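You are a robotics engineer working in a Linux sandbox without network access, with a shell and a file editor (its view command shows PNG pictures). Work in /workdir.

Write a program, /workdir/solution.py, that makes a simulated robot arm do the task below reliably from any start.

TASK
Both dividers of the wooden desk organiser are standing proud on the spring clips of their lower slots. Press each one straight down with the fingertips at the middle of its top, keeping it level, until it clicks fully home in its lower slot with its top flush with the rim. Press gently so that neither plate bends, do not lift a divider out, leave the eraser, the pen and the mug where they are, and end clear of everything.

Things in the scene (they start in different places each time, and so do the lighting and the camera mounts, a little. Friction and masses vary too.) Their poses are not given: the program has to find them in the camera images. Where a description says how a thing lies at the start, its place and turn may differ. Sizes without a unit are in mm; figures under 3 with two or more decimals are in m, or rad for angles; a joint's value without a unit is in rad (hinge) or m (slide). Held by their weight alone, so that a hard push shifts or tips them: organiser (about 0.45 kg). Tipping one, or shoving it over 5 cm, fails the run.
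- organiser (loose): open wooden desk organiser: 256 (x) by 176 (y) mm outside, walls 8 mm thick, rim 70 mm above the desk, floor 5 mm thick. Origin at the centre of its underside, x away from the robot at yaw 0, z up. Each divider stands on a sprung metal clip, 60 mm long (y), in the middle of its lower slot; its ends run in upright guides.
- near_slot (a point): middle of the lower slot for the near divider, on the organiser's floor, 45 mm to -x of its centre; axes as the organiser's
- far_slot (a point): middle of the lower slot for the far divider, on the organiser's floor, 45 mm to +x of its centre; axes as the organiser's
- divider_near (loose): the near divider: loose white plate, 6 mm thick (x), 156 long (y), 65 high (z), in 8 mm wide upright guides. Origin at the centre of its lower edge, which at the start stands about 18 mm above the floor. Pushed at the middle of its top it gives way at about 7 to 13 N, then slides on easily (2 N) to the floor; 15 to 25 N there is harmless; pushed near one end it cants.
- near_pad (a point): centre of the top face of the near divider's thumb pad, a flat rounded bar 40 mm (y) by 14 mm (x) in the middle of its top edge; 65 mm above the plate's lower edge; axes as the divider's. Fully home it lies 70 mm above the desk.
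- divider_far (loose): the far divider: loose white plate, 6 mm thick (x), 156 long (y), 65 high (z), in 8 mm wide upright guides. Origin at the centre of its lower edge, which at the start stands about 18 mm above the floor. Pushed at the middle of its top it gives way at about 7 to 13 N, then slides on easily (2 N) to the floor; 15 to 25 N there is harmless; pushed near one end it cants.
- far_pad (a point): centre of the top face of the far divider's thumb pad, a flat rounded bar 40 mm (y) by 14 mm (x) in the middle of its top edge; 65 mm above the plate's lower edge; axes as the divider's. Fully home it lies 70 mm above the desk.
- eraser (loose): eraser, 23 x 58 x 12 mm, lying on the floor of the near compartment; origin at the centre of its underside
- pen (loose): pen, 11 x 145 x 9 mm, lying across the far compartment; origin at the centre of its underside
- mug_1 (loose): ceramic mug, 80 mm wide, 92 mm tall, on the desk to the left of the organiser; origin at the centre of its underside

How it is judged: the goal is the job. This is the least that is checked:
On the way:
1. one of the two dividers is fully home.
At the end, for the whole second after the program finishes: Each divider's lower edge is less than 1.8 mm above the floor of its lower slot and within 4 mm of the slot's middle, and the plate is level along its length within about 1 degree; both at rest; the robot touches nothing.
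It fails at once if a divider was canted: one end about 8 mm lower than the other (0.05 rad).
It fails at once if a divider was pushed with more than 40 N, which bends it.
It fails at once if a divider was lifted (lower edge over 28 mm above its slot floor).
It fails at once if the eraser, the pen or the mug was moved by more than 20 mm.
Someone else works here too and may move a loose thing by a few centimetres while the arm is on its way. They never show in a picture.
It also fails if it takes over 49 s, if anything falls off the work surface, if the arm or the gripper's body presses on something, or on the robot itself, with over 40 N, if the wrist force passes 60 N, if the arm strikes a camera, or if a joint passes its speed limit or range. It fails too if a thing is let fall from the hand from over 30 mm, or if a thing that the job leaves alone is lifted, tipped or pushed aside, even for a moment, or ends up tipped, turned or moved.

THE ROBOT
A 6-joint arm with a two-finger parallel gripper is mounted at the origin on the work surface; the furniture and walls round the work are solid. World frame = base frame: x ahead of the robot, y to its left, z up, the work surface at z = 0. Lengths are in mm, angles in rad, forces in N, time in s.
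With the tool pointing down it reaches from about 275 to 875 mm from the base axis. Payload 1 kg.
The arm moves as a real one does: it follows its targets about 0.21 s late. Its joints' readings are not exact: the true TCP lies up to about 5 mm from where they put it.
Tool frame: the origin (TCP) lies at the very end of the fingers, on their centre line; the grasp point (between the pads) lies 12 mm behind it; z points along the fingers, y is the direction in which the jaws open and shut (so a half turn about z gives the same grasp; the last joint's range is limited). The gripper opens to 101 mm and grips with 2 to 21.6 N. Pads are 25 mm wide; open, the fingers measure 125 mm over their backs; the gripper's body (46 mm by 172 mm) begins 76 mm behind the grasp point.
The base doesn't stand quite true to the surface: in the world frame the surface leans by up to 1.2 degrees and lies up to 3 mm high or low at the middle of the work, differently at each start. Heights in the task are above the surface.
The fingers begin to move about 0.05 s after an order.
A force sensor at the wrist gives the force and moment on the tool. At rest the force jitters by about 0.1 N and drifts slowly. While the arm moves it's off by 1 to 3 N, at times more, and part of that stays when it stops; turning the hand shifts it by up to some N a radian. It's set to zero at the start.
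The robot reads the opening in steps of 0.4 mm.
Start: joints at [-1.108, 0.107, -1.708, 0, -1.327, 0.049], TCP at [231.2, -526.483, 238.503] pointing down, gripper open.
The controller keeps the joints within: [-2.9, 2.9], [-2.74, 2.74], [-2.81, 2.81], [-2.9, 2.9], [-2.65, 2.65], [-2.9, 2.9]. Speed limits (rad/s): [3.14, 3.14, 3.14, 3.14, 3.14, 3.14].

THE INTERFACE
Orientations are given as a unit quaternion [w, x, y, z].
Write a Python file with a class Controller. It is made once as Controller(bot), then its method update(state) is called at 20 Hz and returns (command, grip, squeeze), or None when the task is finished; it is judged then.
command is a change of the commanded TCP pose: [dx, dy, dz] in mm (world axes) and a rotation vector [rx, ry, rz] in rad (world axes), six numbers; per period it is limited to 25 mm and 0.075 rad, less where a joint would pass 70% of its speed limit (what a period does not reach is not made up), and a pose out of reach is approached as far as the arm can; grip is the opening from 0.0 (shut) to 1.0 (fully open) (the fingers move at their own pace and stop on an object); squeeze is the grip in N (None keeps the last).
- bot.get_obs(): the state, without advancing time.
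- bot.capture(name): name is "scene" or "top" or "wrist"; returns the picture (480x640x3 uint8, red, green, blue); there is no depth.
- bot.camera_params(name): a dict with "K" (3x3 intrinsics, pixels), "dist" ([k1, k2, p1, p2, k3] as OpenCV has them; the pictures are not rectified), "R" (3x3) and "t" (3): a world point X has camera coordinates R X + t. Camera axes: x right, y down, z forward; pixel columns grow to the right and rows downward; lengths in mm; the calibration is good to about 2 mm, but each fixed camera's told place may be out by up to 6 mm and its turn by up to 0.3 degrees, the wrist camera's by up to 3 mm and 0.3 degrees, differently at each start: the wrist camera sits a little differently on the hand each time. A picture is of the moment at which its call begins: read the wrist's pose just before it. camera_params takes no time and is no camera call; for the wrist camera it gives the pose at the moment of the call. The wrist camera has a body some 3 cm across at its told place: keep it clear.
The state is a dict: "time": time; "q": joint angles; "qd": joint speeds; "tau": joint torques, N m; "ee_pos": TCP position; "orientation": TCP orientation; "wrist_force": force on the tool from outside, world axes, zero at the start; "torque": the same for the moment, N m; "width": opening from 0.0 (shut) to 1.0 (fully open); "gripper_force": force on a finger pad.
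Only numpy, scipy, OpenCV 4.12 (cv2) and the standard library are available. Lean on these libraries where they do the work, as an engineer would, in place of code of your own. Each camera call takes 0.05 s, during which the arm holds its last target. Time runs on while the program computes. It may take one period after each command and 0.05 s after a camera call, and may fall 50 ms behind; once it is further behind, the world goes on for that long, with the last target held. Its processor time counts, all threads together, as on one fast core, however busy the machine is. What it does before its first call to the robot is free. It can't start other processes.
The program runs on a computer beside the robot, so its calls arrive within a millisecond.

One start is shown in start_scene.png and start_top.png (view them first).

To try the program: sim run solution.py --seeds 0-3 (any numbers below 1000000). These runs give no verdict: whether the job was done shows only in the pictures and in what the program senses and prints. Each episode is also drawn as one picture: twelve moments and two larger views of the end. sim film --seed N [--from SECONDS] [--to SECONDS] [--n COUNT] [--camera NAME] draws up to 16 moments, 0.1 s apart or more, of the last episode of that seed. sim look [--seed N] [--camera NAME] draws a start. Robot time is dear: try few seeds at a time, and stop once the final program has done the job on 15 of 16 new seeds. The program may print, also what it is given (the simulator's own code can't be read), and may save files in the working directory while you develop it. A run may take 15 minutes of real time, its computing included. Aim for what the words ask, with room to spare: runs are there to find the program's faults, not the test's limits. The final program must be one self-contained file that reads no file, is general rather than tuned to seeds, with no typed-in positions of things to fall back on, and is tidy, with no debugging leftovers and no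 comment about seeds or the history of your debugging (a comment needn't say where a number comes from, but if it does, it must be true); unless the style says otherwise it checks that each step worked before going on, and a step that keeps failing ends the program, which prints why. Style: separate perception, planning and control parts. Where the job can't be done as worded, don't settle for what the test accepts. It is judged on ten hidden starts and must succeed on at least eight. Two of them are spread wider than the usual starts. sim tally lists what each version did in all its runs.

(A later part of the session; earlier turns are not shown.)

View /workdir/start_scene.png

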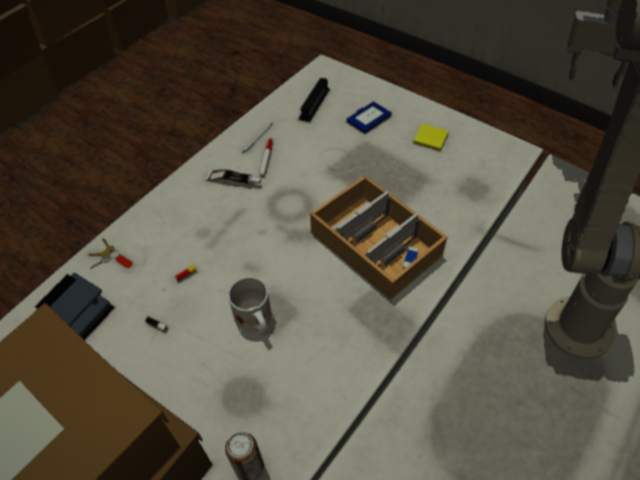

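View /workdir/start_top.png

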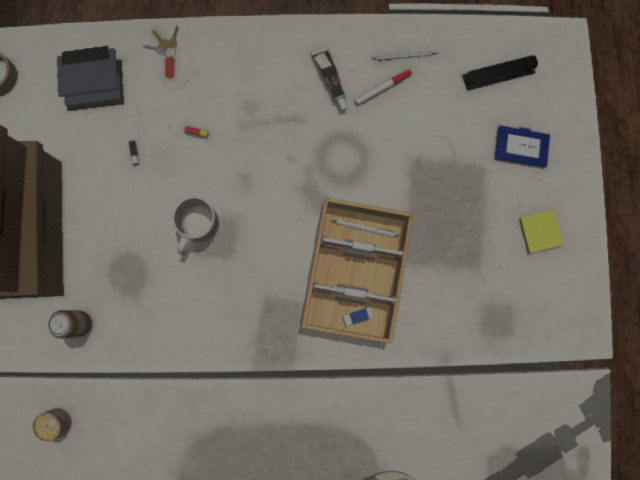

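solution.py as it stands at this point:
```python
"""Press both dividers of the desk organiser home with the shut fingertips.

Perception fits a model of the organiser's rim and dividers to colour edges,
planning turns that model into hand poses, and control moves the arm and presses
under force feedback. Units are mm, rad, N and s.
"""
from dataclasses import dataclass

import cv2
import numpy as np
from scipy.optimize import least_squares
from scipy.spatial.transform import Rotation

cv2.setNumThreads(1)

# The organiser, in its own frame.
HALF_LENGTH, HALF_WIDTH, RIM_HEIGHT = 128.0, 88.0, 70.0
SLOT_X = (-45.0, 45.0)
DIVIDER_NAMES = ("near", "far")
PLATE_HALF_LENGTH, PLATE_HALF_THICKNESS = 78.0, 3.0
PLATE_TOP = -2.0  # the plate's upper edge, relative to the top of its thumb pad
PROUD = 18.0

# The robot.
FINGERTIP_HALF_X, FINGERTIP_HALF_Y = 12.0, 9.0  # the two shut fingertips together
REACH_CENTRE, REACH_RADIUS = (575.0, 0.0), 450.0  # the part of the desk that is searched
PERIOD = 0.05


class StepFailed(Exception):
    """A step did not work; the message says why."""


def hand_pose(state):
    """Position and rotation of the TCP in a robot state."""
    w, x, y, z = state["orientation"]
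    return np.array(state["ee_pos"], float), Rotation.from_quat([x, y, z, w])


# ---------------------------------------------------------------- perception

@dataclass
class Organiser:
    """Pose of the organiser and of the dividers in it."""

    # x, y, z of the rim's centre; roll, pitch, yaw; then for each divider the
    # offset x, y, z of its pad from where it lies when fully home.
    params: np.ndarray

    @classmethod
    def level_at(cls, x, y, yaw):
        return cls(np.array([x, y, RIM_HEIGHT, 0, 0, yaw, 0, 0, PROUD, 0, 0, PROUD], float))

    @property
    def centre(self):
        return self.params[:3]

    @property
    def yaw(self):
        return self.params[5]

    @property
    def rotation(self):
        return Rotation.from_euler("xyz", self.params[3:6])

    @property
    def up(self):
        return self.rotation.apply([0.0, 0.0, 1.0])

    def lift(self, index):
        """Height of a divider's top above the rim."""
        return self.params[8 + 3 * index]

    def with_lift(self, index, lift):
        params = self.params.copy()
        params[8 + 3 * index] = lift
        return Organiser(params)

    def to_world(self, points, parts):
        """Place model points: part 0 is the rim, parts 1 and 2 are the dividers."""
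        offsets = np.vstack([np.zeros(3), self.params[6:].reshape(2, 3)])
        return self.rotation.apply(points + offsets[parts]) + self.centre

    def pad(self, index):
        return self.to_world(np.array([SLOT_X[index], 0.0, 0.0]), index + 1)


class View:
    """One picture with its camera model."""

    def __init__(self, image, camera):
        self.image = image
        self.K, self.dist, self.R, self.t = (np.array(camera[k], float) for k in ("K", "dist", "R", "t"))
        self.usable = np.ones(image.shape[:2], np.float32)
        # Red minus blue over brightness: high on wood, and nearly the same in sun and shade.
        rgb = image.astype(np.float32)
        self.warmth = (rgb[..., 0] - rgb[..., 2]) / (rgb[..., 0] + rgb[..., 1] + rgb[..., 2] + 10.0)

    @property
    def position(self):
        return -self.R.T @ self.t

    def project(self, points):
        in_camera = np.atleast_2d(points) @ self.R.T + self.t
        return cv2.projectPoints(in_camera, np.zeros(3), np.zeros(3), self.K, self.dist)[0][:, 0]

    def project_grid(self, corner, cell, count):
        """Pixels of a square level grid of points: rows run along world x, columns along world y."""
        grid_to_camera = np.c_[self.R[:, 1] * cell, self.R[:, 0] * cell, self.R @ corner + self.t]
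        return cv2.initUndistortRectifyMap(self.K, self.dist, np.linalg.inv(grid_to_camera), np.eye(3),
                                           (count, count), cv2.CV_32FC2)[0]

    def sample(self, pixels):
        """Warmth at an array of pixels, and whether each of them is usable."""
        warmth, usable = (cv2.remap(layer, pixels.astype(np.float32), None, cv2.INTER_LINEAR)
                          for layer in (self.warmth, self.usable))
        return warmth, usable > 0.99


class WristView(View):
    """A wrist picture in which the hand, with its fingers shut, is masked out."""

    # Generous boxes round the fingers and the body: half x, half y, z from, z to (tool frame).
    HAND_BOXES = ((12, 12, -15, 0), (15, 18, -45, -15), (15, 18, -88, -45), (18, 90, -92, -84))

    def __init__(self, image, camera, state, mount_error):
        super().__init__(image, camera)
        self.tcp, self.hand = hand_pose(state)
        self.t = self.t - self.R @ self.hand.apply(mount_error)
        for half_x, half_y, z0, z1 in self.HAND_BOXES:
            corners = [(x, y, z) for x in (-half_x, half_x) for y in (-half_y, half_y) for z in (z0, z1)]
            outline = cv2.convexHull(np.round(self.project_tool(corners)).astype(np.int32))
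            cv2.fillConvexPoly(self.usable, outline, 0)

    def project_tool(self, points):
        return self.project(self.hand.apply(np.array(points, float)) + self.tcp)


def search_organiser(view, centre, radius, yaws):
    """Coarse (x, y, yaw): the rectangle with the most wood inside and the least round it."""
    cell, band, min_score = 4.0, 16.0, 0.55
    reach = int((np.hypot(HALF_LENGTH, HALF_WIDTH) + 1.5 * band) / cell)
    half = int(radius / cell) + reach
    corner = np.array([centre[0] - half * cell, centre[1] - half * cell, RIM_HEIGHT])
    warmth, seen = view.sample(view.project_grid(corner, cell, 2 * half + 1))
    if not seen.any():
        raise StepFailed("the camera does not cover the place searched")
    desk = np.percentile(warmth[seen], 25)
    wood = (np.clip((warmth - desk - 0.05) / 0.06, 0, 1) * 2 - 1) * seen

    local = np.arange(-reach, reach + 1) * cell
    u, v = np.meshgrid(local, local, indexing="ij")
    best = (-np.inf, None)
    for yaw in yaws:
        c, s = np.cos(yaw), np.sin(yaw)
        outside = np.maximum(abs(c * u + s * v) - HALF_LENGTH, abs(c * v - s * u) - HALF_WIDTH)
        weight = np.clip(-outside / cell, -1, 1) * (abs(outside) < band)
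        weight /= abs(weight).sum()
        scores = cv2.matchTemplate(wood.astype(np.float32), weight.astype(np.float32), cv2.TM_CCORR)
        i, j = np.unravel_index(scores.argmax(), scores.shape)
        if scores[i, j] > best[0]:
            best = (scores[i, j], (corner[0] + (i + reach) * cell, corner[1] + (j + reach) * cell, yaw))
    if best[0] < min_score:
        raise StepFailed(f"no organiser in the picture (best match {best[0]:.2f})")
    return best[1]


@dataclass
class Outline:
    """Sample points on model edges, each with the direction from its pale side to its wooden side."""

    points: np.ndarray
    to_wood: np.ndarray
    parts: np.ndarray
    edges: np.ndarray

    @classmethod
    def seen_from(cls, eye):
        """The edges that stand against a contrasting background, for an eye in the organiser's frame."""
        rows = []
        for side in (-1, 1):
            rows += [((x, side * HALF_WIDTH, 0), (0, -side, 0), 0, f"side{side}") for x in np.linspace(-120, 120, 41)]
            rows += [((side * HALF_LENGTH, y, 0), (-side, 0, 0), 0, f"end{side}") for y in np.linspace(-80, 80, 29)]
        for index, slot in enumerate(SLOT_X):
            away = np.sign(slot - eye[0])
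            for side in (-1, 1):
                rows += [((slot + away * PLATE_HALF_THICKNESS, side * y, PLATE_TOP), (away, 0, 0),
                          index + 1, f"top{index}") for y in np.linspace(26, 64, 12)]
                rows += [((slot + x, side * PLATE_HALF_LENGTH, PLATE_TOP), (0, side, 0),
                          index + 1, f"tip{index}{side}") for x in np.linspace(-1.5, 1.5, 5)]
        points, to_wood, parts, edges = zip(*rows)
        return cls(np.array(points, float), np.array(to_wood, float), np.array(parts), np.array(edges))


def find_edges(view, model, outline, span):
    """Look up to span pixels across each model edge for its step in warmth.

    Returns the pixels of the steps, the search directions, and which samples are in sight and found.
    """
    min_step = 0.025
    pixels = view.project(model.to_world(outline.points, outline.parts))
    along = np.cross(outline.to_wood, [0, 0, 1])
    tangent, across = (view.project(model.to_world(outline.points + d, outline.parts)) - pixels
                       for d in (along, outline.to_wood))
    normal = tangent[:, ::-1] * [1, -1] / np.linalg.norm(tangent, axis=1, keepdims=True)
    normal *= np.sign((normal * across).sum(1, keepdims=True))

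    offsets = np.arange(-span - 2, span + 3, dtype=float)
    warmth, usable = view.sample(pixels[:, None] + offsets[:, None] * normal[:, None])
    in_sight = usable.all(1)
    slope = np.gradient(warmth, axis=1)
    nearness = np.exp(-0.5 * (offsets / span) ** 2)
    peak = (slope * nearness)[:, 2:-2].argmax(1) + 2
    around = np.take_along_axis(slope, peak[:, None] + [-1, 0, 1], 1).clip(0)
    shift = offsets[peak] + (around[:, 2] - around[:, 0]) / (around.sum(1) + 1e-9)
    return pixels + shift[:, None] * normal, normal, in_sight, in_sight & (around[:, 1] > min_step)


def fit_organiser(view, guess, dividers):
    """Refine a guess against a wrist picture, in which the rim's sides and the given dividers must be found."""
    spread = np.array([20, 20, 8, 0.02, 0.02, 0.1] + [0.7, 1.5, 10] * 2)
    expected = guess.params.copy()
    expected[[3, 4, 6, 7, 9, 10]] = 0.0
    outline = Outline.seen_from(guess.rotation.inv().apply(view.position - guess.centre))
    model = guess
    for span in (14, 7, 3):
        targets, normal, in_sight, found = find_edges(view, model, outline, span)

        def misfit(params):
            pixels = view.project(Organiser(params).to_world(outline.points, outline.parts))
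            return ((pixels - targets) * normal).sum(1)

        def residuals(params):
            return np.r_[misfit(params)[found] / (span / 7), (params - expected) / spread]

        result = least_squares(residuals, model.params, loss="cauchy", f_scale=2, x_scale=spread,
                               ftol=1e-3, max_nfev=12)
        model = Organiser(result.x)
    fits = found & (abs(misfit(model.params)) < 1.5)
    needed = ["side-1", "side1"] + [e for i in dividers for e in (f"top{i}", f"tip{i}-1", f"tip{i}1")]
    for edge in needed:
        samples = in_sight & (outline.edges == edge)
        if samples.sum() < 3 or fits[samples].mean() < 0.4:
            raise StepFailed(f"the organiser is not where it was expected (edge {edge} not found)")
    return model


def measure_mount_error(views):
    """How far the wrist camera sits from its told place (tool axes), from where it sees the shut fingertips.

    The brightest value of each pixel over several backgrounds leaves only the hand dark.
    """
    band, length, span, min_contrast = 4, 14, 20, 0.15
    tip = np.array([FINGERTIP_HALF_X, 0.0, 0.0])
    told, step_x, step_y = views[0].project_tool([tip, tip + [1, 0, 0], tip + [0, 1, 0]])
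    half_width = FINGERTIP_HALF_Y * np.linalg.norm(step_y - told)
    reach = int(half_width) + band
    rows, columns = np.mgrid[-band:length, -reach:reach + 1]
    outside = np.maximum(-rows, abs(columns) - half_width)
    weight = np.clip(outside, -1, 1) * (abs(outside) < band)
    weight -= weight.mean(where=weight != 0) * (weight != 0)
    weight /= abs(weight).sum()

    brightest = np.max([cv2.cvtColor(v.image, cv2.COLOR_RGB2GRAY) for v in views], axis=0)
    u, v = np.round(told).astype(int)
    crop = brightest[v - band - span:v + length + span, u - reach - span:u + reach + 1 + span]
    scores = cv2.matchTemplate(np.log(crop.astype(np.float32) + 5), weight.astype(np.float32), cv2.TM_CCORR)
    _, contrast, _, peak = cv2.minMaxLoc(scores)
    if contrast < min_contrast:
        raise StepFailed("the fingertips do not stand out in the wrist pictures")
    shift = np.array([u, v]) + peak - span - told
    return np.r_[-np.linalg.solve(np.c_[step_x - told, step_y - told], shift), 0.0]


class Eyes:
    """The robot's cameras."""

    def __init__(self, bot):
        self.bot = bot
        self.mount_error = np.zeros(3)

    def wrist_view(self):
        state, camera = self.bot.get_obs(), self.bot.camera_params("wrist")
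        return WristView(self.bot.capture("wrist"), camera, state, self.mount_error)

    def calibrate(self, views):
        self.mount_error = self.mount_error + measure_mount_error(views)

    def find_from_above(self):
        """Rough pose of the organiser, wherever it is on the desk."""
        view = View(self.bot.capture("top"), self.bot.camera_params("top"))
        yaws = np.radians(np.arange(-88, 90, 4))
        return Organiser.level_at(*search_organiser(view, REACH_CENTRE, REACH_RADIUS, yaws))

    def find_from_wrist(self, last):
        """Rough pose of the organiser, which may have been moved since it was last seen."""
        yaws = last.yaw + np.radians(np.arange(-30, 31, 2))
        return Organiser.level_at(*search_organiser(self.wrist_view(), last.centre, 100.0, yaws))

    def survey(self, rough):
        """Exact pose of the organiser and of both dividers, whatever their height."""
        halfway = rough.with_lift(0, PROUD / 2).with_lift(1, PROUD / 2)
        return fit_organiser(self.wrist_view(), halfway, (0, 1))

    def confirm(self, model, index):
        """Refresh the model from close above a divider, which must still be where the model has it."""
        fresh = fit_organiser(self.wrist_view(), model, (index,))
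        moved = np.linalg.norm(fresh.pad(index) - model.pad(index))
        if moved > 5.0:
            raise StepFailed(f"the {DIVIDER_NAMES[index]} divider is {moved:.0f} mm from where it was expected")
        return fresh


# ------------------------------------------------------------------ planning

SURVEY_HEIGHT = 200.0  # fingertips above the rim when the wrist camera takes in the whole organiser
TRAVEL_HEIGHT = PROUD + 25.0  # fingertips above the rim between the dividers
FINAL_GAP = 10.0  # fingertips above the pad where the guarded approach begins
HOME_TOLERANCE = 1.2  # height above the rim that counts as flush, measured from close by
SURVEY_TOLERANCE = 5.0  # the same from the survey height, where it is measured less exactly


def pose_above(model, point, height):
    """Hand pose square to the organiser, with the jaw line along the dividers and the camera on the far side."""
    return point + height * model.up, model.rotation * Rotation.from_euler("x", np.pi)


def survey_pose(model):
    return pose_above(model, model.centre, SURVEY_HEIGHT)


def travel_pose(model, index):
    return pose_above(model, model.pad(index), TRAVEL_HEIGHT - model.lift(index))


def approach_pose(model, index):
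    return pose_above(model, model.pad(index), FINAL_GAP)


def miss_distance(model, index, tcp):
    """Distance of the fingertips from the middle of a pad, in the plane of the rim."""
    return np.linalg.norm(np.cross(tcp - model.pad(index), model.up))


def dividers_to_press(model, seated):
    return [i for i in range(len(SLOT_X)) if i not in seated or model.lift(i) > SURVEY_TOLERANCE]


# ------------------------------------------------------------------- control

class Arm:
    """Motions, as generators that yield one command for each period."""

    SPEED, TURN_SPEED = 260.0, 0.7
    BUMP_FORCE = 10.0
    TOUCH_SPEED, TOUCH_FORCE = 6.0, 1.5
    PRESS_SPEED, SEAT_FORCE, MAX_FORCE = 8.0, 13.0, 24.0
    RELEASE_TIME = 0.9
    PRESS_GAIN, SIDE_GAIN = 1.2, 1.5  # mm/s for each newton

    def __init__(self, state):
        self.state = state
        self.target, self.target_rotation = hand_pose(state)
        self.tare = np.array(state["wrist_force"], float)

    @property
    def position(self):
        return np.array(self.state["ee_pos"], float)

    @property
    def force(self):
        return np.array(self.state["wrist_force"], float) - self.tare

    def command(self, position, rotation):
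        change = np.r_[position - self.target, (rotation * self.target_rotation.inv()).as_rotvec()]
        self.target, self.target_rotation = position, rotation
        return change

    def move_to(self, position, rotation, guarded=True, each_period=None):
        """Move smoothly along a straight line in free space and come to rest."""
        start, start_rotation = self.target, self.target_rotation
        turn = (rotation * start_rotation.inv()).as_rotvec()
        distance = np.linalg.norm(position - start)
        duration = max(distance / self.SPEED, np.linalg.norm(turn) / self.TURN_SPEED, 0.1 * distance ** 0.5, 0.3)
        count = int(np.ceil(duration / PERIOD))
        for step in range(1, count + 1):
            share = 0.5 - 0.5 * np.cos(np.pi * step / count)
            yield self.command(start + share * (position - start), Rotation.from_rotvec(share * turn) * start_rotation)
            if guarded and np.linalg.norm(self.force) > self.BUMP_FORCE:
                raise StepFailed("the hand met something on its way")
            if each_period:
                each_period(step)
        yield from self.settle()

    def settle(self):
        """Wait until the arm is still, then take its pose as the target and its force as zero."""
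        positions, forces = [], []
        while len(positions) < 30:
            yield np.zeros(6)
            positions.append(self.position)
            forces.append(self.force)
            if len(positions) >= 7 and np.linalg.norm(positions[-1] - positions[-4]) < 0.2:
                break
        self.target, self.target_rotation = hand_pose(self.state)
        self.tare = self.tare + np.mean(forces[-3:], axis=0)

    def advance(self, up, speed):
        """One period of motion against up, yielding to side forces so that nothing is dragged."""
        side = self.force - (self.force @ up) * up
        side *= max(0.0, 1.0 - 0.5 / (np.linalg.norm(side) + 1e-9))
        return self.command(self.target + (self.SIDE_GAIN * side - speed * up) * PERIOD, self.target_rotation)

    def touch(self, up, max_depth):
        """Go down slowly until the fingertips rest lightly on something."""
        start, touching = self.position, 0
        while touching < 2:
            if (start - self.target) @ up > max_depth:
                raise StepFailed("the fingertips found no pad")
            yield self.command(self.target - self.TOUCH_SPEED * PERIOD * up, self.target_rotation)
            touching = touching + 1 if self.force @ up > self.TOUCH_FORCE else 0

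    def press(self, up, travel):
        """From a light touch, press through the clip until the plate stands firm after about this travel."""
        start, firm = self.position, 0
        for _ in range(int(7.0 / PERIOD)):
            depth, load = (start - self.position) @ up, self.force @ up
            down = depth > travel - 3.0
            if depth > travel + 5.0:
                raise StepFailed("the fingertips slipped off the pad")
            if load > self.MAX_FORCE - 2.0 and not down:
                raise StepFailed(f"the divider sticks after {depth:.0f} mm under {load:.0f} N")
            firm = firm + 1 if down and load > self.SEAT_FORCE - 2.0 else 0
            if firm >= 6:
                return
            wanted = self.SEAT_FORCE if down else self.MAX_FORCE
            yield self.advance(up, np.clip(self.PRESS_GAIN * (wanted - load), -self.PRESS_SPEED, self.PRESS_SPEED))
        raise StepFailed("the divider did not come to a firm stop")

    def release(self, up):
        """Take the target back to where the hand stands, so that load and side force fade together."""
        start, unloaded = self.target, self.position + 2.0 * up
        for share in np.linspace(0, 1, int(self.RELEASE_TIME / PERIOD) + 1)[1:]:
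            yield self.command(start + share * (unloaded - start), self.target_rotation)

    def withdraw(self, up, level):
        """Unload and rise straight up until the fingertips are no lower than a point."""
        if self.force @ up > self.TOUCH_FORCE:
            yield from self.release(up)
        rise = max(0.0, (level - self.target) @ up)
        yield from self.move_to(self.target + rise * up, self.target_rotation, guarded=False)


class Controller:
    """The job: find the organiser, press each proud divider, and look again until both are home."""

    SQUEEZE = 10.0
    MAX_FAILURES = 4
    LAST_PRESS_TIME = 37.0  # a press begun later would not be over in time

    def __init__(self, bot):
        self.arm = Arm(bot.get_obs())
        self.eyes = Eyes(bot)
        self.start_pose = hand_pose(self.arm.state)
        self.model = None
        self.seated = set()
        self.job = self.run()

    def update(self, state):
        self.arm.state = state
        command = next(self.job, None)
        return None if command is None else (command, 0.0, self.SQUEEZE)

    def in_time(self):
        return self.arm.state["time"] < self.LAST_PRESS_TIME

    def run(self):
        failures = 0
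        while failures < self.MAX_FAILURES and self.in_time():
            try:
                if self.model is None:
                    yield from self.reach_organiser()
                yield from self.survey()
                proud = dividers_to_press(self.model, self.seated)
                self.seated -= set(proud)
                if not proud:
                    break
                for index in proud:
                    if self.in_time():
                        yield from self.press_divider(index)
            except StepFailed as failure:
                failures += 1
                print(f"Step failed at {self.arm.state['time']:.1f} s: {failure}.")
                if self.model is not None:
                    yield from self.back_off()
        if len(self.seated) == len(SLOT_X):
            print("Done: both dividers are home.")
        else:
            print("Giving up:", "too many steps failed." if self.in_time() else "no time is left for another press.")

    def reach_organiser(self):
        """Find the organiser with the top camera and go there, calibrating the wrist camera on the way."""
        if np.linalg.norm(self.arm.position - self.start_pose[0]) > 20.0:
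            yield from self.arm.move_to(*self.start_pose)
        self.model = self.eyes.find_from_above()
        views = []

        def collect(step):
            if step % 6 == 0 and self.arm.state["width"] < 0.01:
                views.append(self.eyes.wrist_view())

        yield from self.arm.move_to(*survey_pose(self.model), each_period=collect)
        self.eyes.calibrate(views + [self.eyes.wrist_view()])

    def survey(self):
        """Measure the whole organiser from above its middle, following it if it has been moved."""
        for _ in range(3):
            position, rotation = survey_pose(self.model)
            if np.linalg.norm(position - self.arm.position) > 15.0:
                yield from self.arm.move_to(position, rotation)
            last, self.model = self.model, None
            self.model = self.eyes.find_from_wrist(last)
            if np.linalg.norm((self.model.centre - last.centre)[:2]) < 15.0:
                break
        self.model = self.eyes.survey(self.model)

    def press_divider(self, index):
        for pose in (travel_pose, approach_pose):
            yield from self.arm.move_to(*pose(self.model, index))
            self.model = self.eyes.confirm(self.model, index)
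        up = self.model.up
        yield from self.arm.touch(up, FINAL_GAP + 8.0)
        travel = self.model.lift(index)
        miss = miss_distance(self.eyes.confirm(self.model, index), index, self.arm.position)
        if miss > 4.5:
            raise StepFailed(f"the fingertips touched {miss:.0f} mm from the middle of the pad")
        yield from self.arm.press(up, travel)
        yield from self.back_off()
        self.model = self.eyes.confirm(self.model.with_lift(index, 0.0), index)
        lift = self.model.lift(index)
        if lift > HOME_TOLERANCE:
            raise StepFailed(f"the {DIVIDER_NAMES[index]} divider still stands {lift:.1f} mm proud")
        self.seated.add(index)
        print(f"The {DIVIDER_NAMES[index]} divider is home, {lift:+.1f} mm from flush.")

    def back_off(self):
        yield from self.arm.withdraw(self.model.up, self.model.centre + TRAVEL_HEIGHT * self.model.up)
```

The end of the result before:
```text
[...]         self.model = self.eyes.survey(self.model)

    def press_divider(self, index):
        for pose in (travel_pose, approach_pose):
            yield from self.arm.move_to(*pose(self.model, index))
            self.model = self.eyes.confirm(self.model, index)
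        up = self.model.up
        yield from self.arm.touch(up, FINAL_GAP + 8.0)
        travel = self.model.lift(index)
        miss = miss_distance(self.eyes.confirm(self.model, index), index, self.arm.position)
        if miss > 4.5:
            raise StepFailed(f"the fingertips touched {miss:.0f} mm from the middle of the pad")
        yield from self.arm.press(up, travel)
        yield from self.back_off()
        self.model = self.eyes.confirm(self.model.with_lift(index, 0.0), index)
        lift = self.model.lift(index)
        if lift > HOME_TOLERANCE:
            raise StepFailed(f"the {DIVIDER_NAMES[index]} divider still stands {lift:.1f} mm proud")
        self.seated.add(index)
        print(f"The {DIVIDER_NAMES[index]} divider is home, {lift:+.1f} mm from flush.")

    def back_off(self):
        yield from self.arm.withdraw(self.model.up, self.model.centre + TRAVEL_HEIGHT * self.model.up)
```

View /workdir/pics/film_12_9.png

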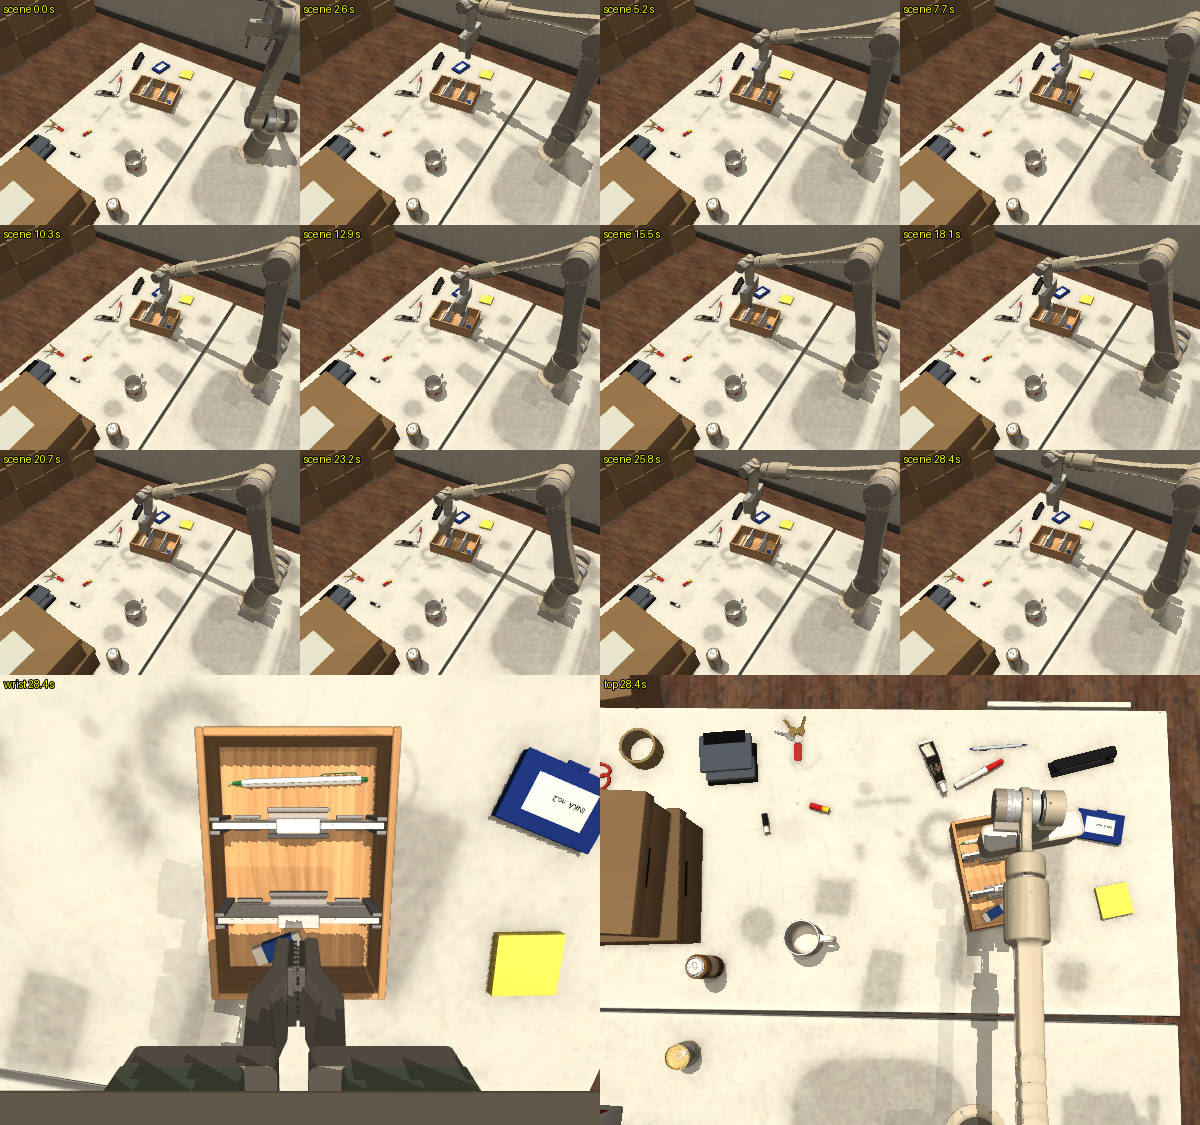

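```bash
cd /workdir; python3 - <<'E'
s=open('solution.py').read()
def rep(a,b):
    global s
    assert s.count(a)==1,a
    s=s.replace(a,b)
rep("((12, 12, -15, 0), (15, 18, -45, -15), (15, 18, -88, -45), (18, 90, -92, -84))","((14, 12, -20, 0), (16, 18, -88, -20), (18, 90, -92, -84))")
rep("# Generous boxes round the fingers and the body:","# Boxes that cover the fingers and the body in the picture:")
rep("TRAVEL_HEIGHT = PROUD","SURVEY_AHEAD = 15.0  # keeps the camera from looking straight down the far plate onto its grey slot\nTRAVEL_HEIGHT = PROUD")
rep("pose_above(model, model.centre, SURVEY_HEIGHT)","pose_above(model, model.centre + model.rotation.apply([SURVEY_AHEAD, 0, 0]), SURVEY_HEIGHT)")
rep("self.arm.position) > 15.0","self.arm.position) > 4.0")
rep("    spread = np.array([20,","    # Weak priors: near the guess, level, and each plate in the middle of its guides.\n    spread = np.array([20,")
open('solution.py','w').write(s)
E
cat > t4.py <<'E'
import pickle,glob
exec(open('solution.py').read())
ims=[]
for f in ('data/r_459_-96.pkl','data/r_619_-44.pkl','data/r_555_-12.pkl'):
    log,tr,fits,me=pickle.load(open(f,'rb'))
    k,p,d=fits[-3]; l=log[k]; v=WristView(l['im'],l['c'],l['o'],me)
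    im=l['im'][...,::-1].copy(); cv2.drawContours(im,cv2.findContours((v.usable==0).astype('u1'),0,1)[0],-1,(0,0,255),1); ims.append(im)
    print([round(st['time'],2) for (st,_,t),(s2,_,_) in zip(tr,tr[1:]) if st['wrist_force'][2]-s2['wrist_force'][2]>3 and st['ee_pos'][2]<95])
cv2.imwrite('m.png',np.hstack(ims))
E
python3 t4.py
```

View /workdir/m.png

```text
[14.7, 30.3]
[9.57, 19.77]
[8.93, 18.62]
```

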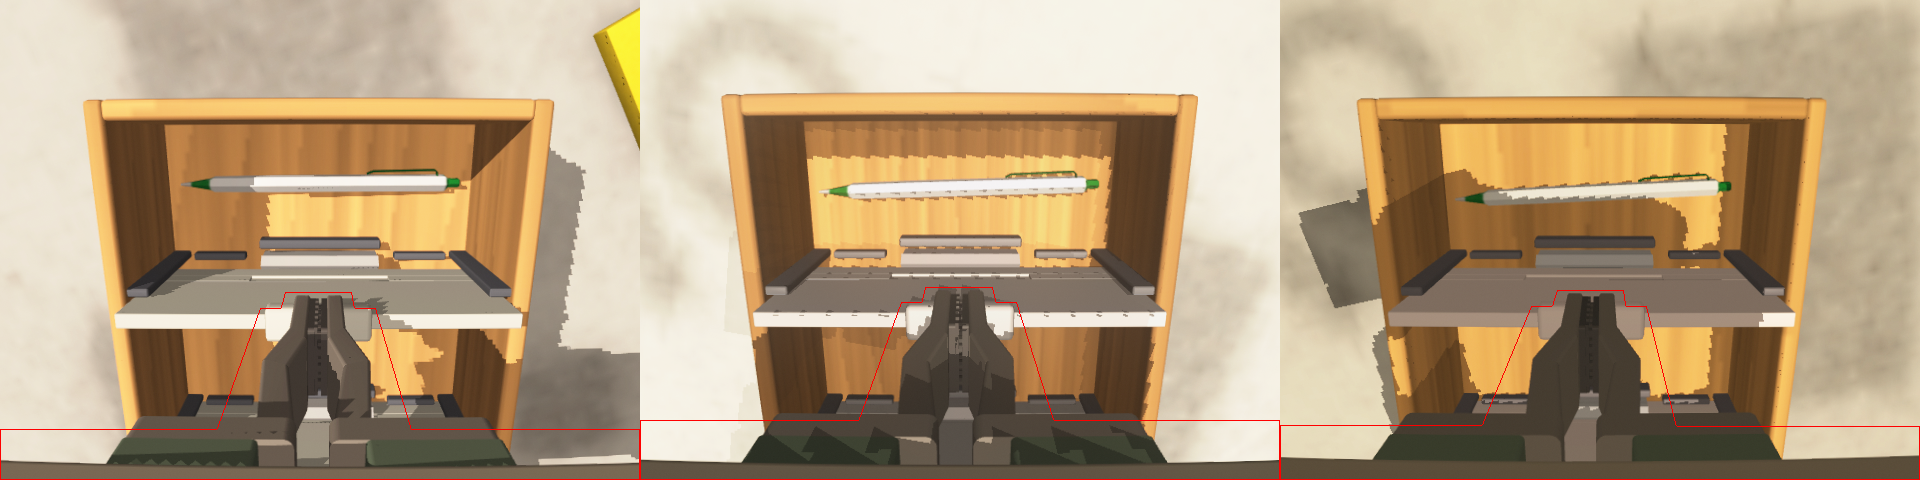

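```bash
cd /workdir; sed -i 's/(18, 90, -92, -84)/(23, 90, -92, -87)/' solution.py; sim film --seed 9 --from 9.4 --to 10.2 --n 9 --camera wrist
```

```text
picture: /workdir/pics/part_0_9.png
```

View /workdir/pics/part_0_9.png

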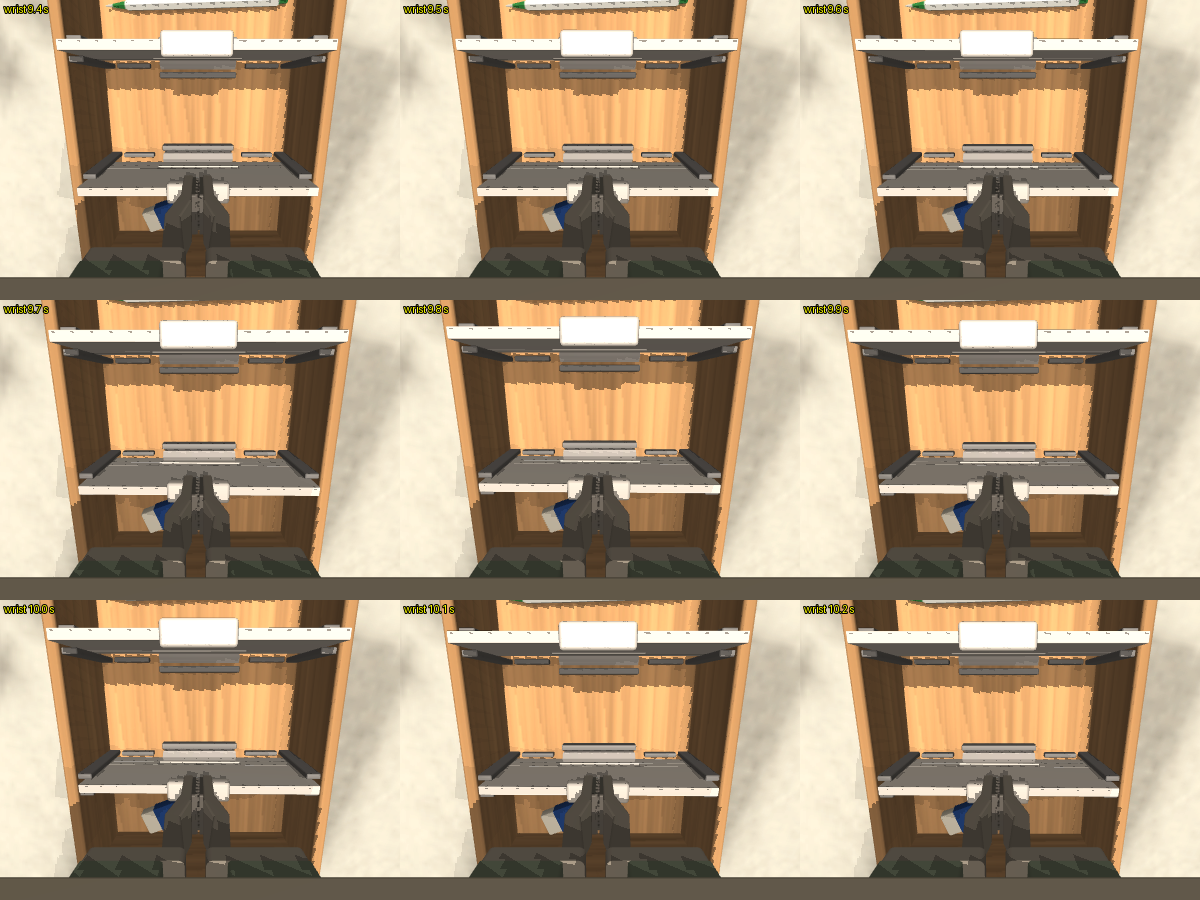

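```bash
cd /workdir; sim run solution.py --seeds 100-107
```

```text
seed 100: ran (28.49 s, 0.09 s of it while the program computed)
  peaks (forces smoothed over 0.04 s; joint_speed as a share of its limit): {'wrist_N': 13.22, 'joint_speed': 0.22}
  printed:
    The near divider is home, -0.1 mm from flush.
    The far divider is home, -0.2 mm from flush.
    Done: both dividers are home.
seed 101: ran (29.33 s, 0.13 s of it while the program computed)
  peaks (forces smoothed over 0.04 s; joint_speed as a share of its limit): {'wrist_N': 13.14, 'joint_speed': 0.25}
  printed:
    The near divider is home, +0.0 mm from flush.
    The far divider is home, +0.1 mm from flush.
    Done: both dividers are home.
seed 102: ran (27.42 s, 0.07 s of it while the program computed)
  peaks (forces smoothed over 0.04 s; joint_speed as a share of its limit): {'wrist_N': 13.53, 'joint_speed': 0.25}
  printed:
    The near divider is home, -0.1 mm from flush.
    The far divider is home, -0.2 mm from flush.
    Done: both dividers are home.
seed 103: ran (29.27 s, 0.37 s of it while the program computed)
  peaks (forces smoothed over 0.04 s; joint_speed as a share of its limit): {'wrist_N': 13.65, 'joint_speed': 0.21}
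  printed:
    The near divider is home, -0.2 mm from flush.
    The far divider is home, -0.3 mm from flush.
    Done: both dividers are home.
seed 104: ran (29.72 s, 0.07 s of it while the program computed)
  peaks (forces smoothed over 0.04 s; joint_speed as a share of its limit): {'wrist_N': 12.67, 'joint_speed': 0.25}
  printed:
    The near divider is home, +0.1 mm from flush.
    The far divider is home, -0.0 mm from flush.
    Done: both dividers are home.
seed 105: ran (29.0 s, 0.15 s of it while the program computed)
  peaks (forces smoothed over 0.04 s; joint_speed as a share of its limit): {'wrist_N': 13.43, 'joint_speed': 0.28}
  printed:
    The near divider is home, -0.2 mm from flush.
    The far divider is home, -0.1 mm from flush.
    Done: both dividers are home.
seed 106: ran (27.6 s)
  peaks (forces smoothed over 0.04 s; joint_speed as a share of its limit): {'wrist_N': 13.57, 'joint_speed': 0.25}
  printed:
    The near divider is home, -0.1 mm from flush.
    The far divider is home, -0.2 mm from flush.
    Done: both dividers are home.
seed 107: ran (27.8 s, 0.05 s of it while the program computed)
  peaks (forces smoothed over 0.04 s; joint_speed as a share of its limit): {'wrist_N': 13.25, 'joint_speed': 0.25}
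  printed:
    The near divider is home, +0.1 mm from flush.
    The far divider is home, +0.1 mm from flush.
    Done: both dividers are home.
seed 100 drawn, picture: /workdir/pics/film_21_100.png
seed 101 drawn, picture: /workdir/pics/film_21_101.png
seed 102 drawn, picture: /workdir/pics/film_21_102.png
seed 103 drawn, picture: /workdir/pics/film_21_103.png
seed 104 drawn, picture: /workdir/pics/film_21_104.png
seed 105 drawn, picture: /workdir/pics/film_21_105.png
seed 106 drawn, picture: /workdir/pics/film_21_106.png
seed 107 drawn, picture: /workdir/pics/film_21_107.png
8 run
```

```bash
cd /workdir; sim run solution.py --seeds 108-115 | grep -v drawn; sim tally; python3 -c "
import cv2,glob,numpy as np
fs=sorted(glob.glob('pics/film_*_1[01][0-9].png'),key=lambda f:f[-7:]);print(len(fs))
ims=[cv2.imread(f) for f in fs]
a=[cv2.resize(i[675:,:600],(480,360),interpolation=cv2.INTER_AREA) for i in ims]
cv2.imwrite('m.png',np.vstack([np.hstack(a[i:i+4]) for i in range(0,16,4)]))
b=[np.hstack([i[:225,:300],i[450:675,900:]]) for i in ims]+[np.zeros((225,600,3),'u1')]*2
cv2.imwrite('m2.png',np.vstack([np.hstack(b[i:i+3]) for i in range(0,18,3)]))"
```

View /workdir/m.png

View /workdir/m2.png

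```text
seed 108: ran (27.97 s, 0.17 s of it while the program computed)
  peaks (forces smoothed over 0.04 s; joint_speed as a share of its limit): {'wrist_N': 12.9, 'joint_speed': 0.23}
  printed:
    The near divider is home, -0.1 mm from flush.
    The far divider is home, -0.2 mm from flush.
    Done: both dividers are home.
seed 109: ran (29.57 s, 0.23 s of it while the program computed)
  peaks (forces smoothed over 0.04 s; joint_speed as a share of its limit): {'wrist_N': 12.8, 'joint_speed': 0.26}
  printed:
    The near divider is home, -0.2 mm from flush.
    The far divider is home, -0.2 mm from flush.
    Done: both dividers are home.
seed 110: ran (30.98 s, 0.23 s of it while the program computed)
  peaks (forces smoothed over 0.04 s; joint_speed as a share of its limit): {'wrist_N': 13.03, 'joint_speed': 0.25}
  printed:
    The near divider is home, -0.1 mm from flush.
    The far divider is home, -0.1 mm from flush.
    Done: both dividers are home.
seed 111: ran (28.11 s, 0.31 s of it while the program computed)
  peaks (forces smoothed over 0.04 s; joint_speed as a share of its limit): {'wrist_N': 13.6, 'joint_speed': 0.22}
  printed:
    The near divider is home, -0.5 mm from flush.
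    The far divider is home, -0.6 mm from flush.
    Done: both dividers are home.
seed 112: ran (28.7 s, 0.1 s of it while the program computed)
  peaks (forces smoothed over 0.04 s; joint_speed as a share of its limit): {'wrist_N': 13.7, 'joint_speed': 0.28}
  printed:
    The near divider is home, -0.1 mm from flush.
    The far divider is home, -0.2 mm from flush.
    Done: both dividers are home.
seed 113: ran (28.4 s)
  peaks (forces smoothed over 0.04 s; joint_speed as a share of its limit): {'wrist_N': 13.32, 'joint_speed': 0.26}
  printed:
    The near divider is home, +0.1 mm from flush.
    The far divider is home, -0.0 mm from flush.
    Done: both dividers are home.
seed 114: ran (27.2 s, 0.1 s of it while the program computed)
  peaks (forces smoothed over 0.04 s; joint_speed as a share of its limit): {'wrist_N': 13.66, 'joint_speed': 0.25}
  printed:
    The near divider is home, -0.0 mm from flush.
    The far divider is home, -0.1 mm from flush.
    Done: both dividers are home.
seed 115: ran (27.44 s, 0.29 s of it while the program computed)
  peaks (forces smoothed over 0.04 s; joint_speed as a share of its limit): {'wrist_N': 13.41, 'joint_speed': 0.3}
  printed:
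    The near divider is home, +0.1 mm from flush.
    The far divider is home, +0.1 mm from flush.
    Done: both dividers are home.
8 run
version 1, explore.py: 2 runs, on seeds 1-2; peak wrist force 1 N, highest fall 0 mm, largest shift of a thing to be left alone 0 mm
version 2, probe.py: 1 runs, on seeds 3; peak wrist force 1 N, highest fall 0 mm, largest shift of a thing to be left alone 0 mm
version 3, probe.py: 1 runs, on seeds 3; peak wrist force 18 N, highest fall 1 mm, largest shift of a thing to be left alone 0 mm
version 4, dev.py: 4 runs, on seeds 4-7; peak wrist force 16 N, highest fall 1 mm, largest shift of a thing to be left alone 2 mm
version 5, dev.py: 4 runs, on seeds 7-10; peak wrist force 13 N, highest fall 1 mm, largest shift of a thing to be left alone 0 mm
version 6, inject.py: 1 runs, on seeds 11; peak wrist force 14 N, highest fall 1 mm, largest shift of a thing to be left alone 0 mm
version 7, solution.py as it stands: 16 runs, on seeds 100-115; peak wrist force 14 N, highest fall 1 mm, largest shift of a thing to be left alone 0 mm
16
```

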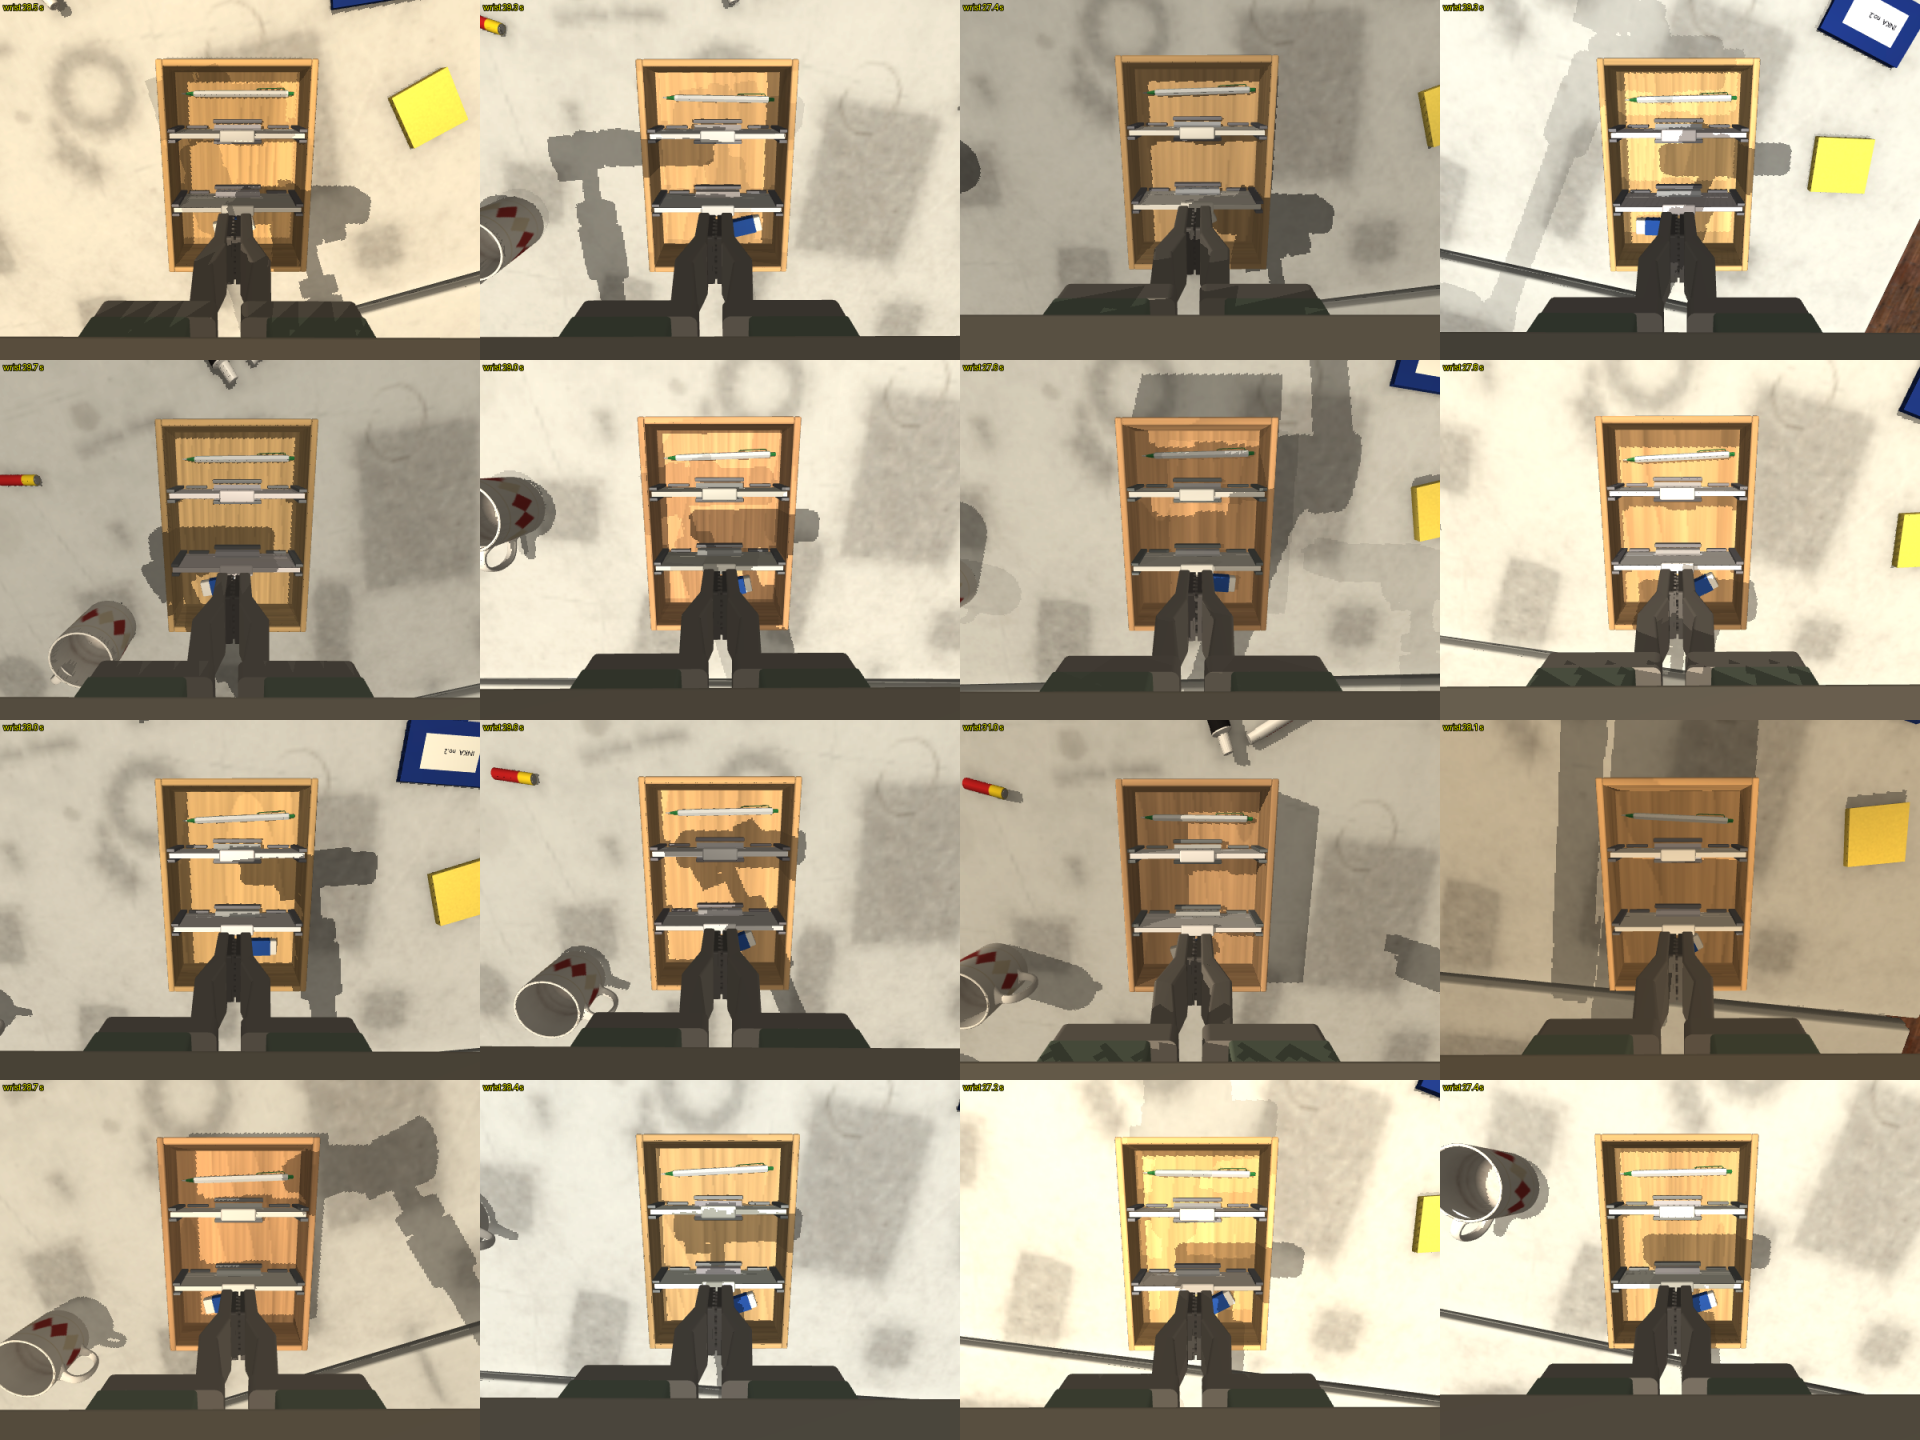

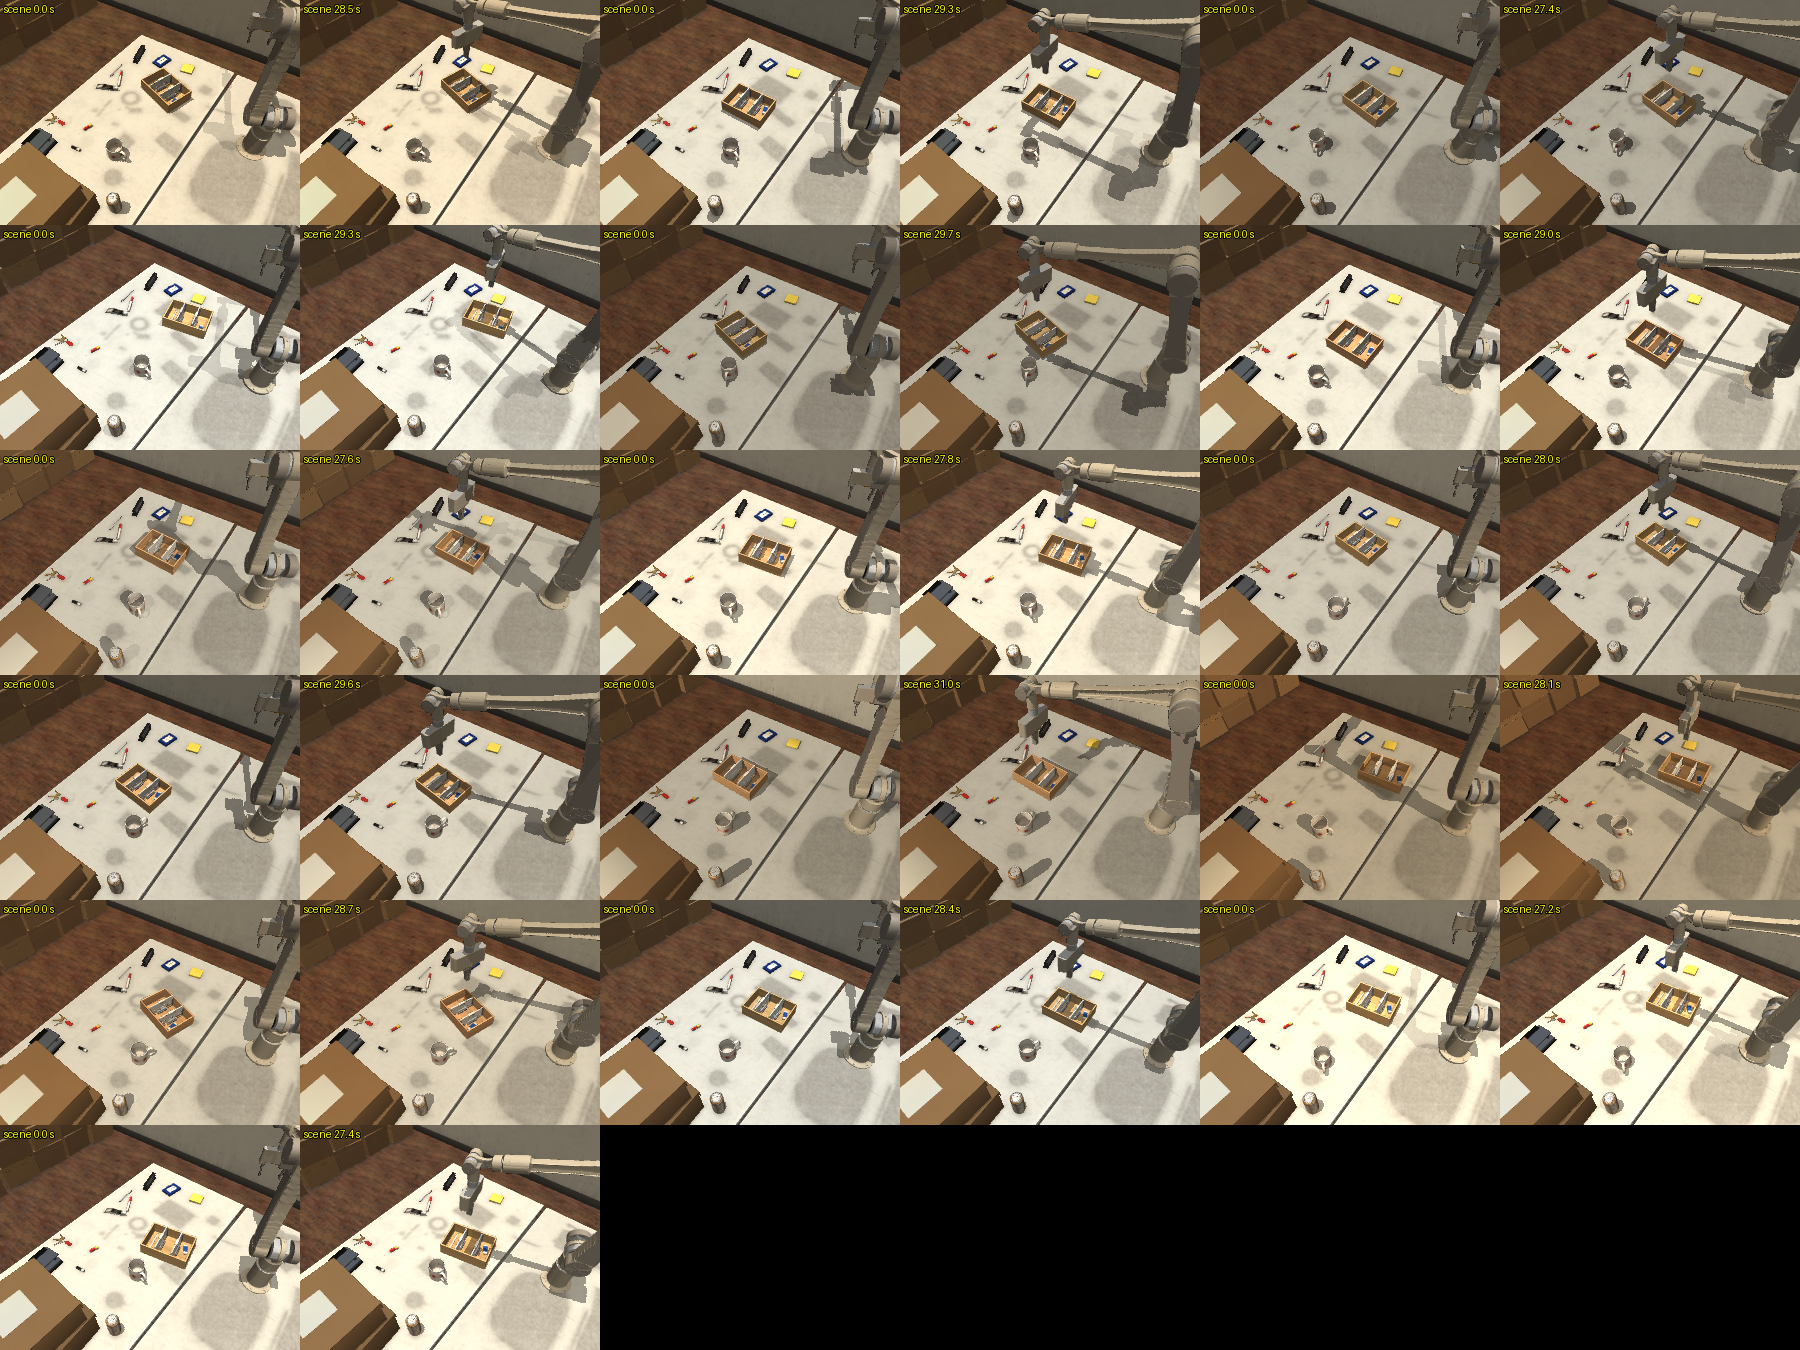

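```bash
cd /workdir; rm -rf data explore.py probe.py probe_tail.py part1.py dev.py dev_tail.py inject.py show.py tr.py t[1-4].py m.png m2.png __pycache__; ls; sim tally | tail -1
```

```text
pics
solution.py
start_scene.png
start_top.png
version 7, solution.py as it stands: 16 runs, on seeds 100-115; peak wrist force 14 N, highest fall 1 mm, largest shift of a thing to be left alone 0 mm
```

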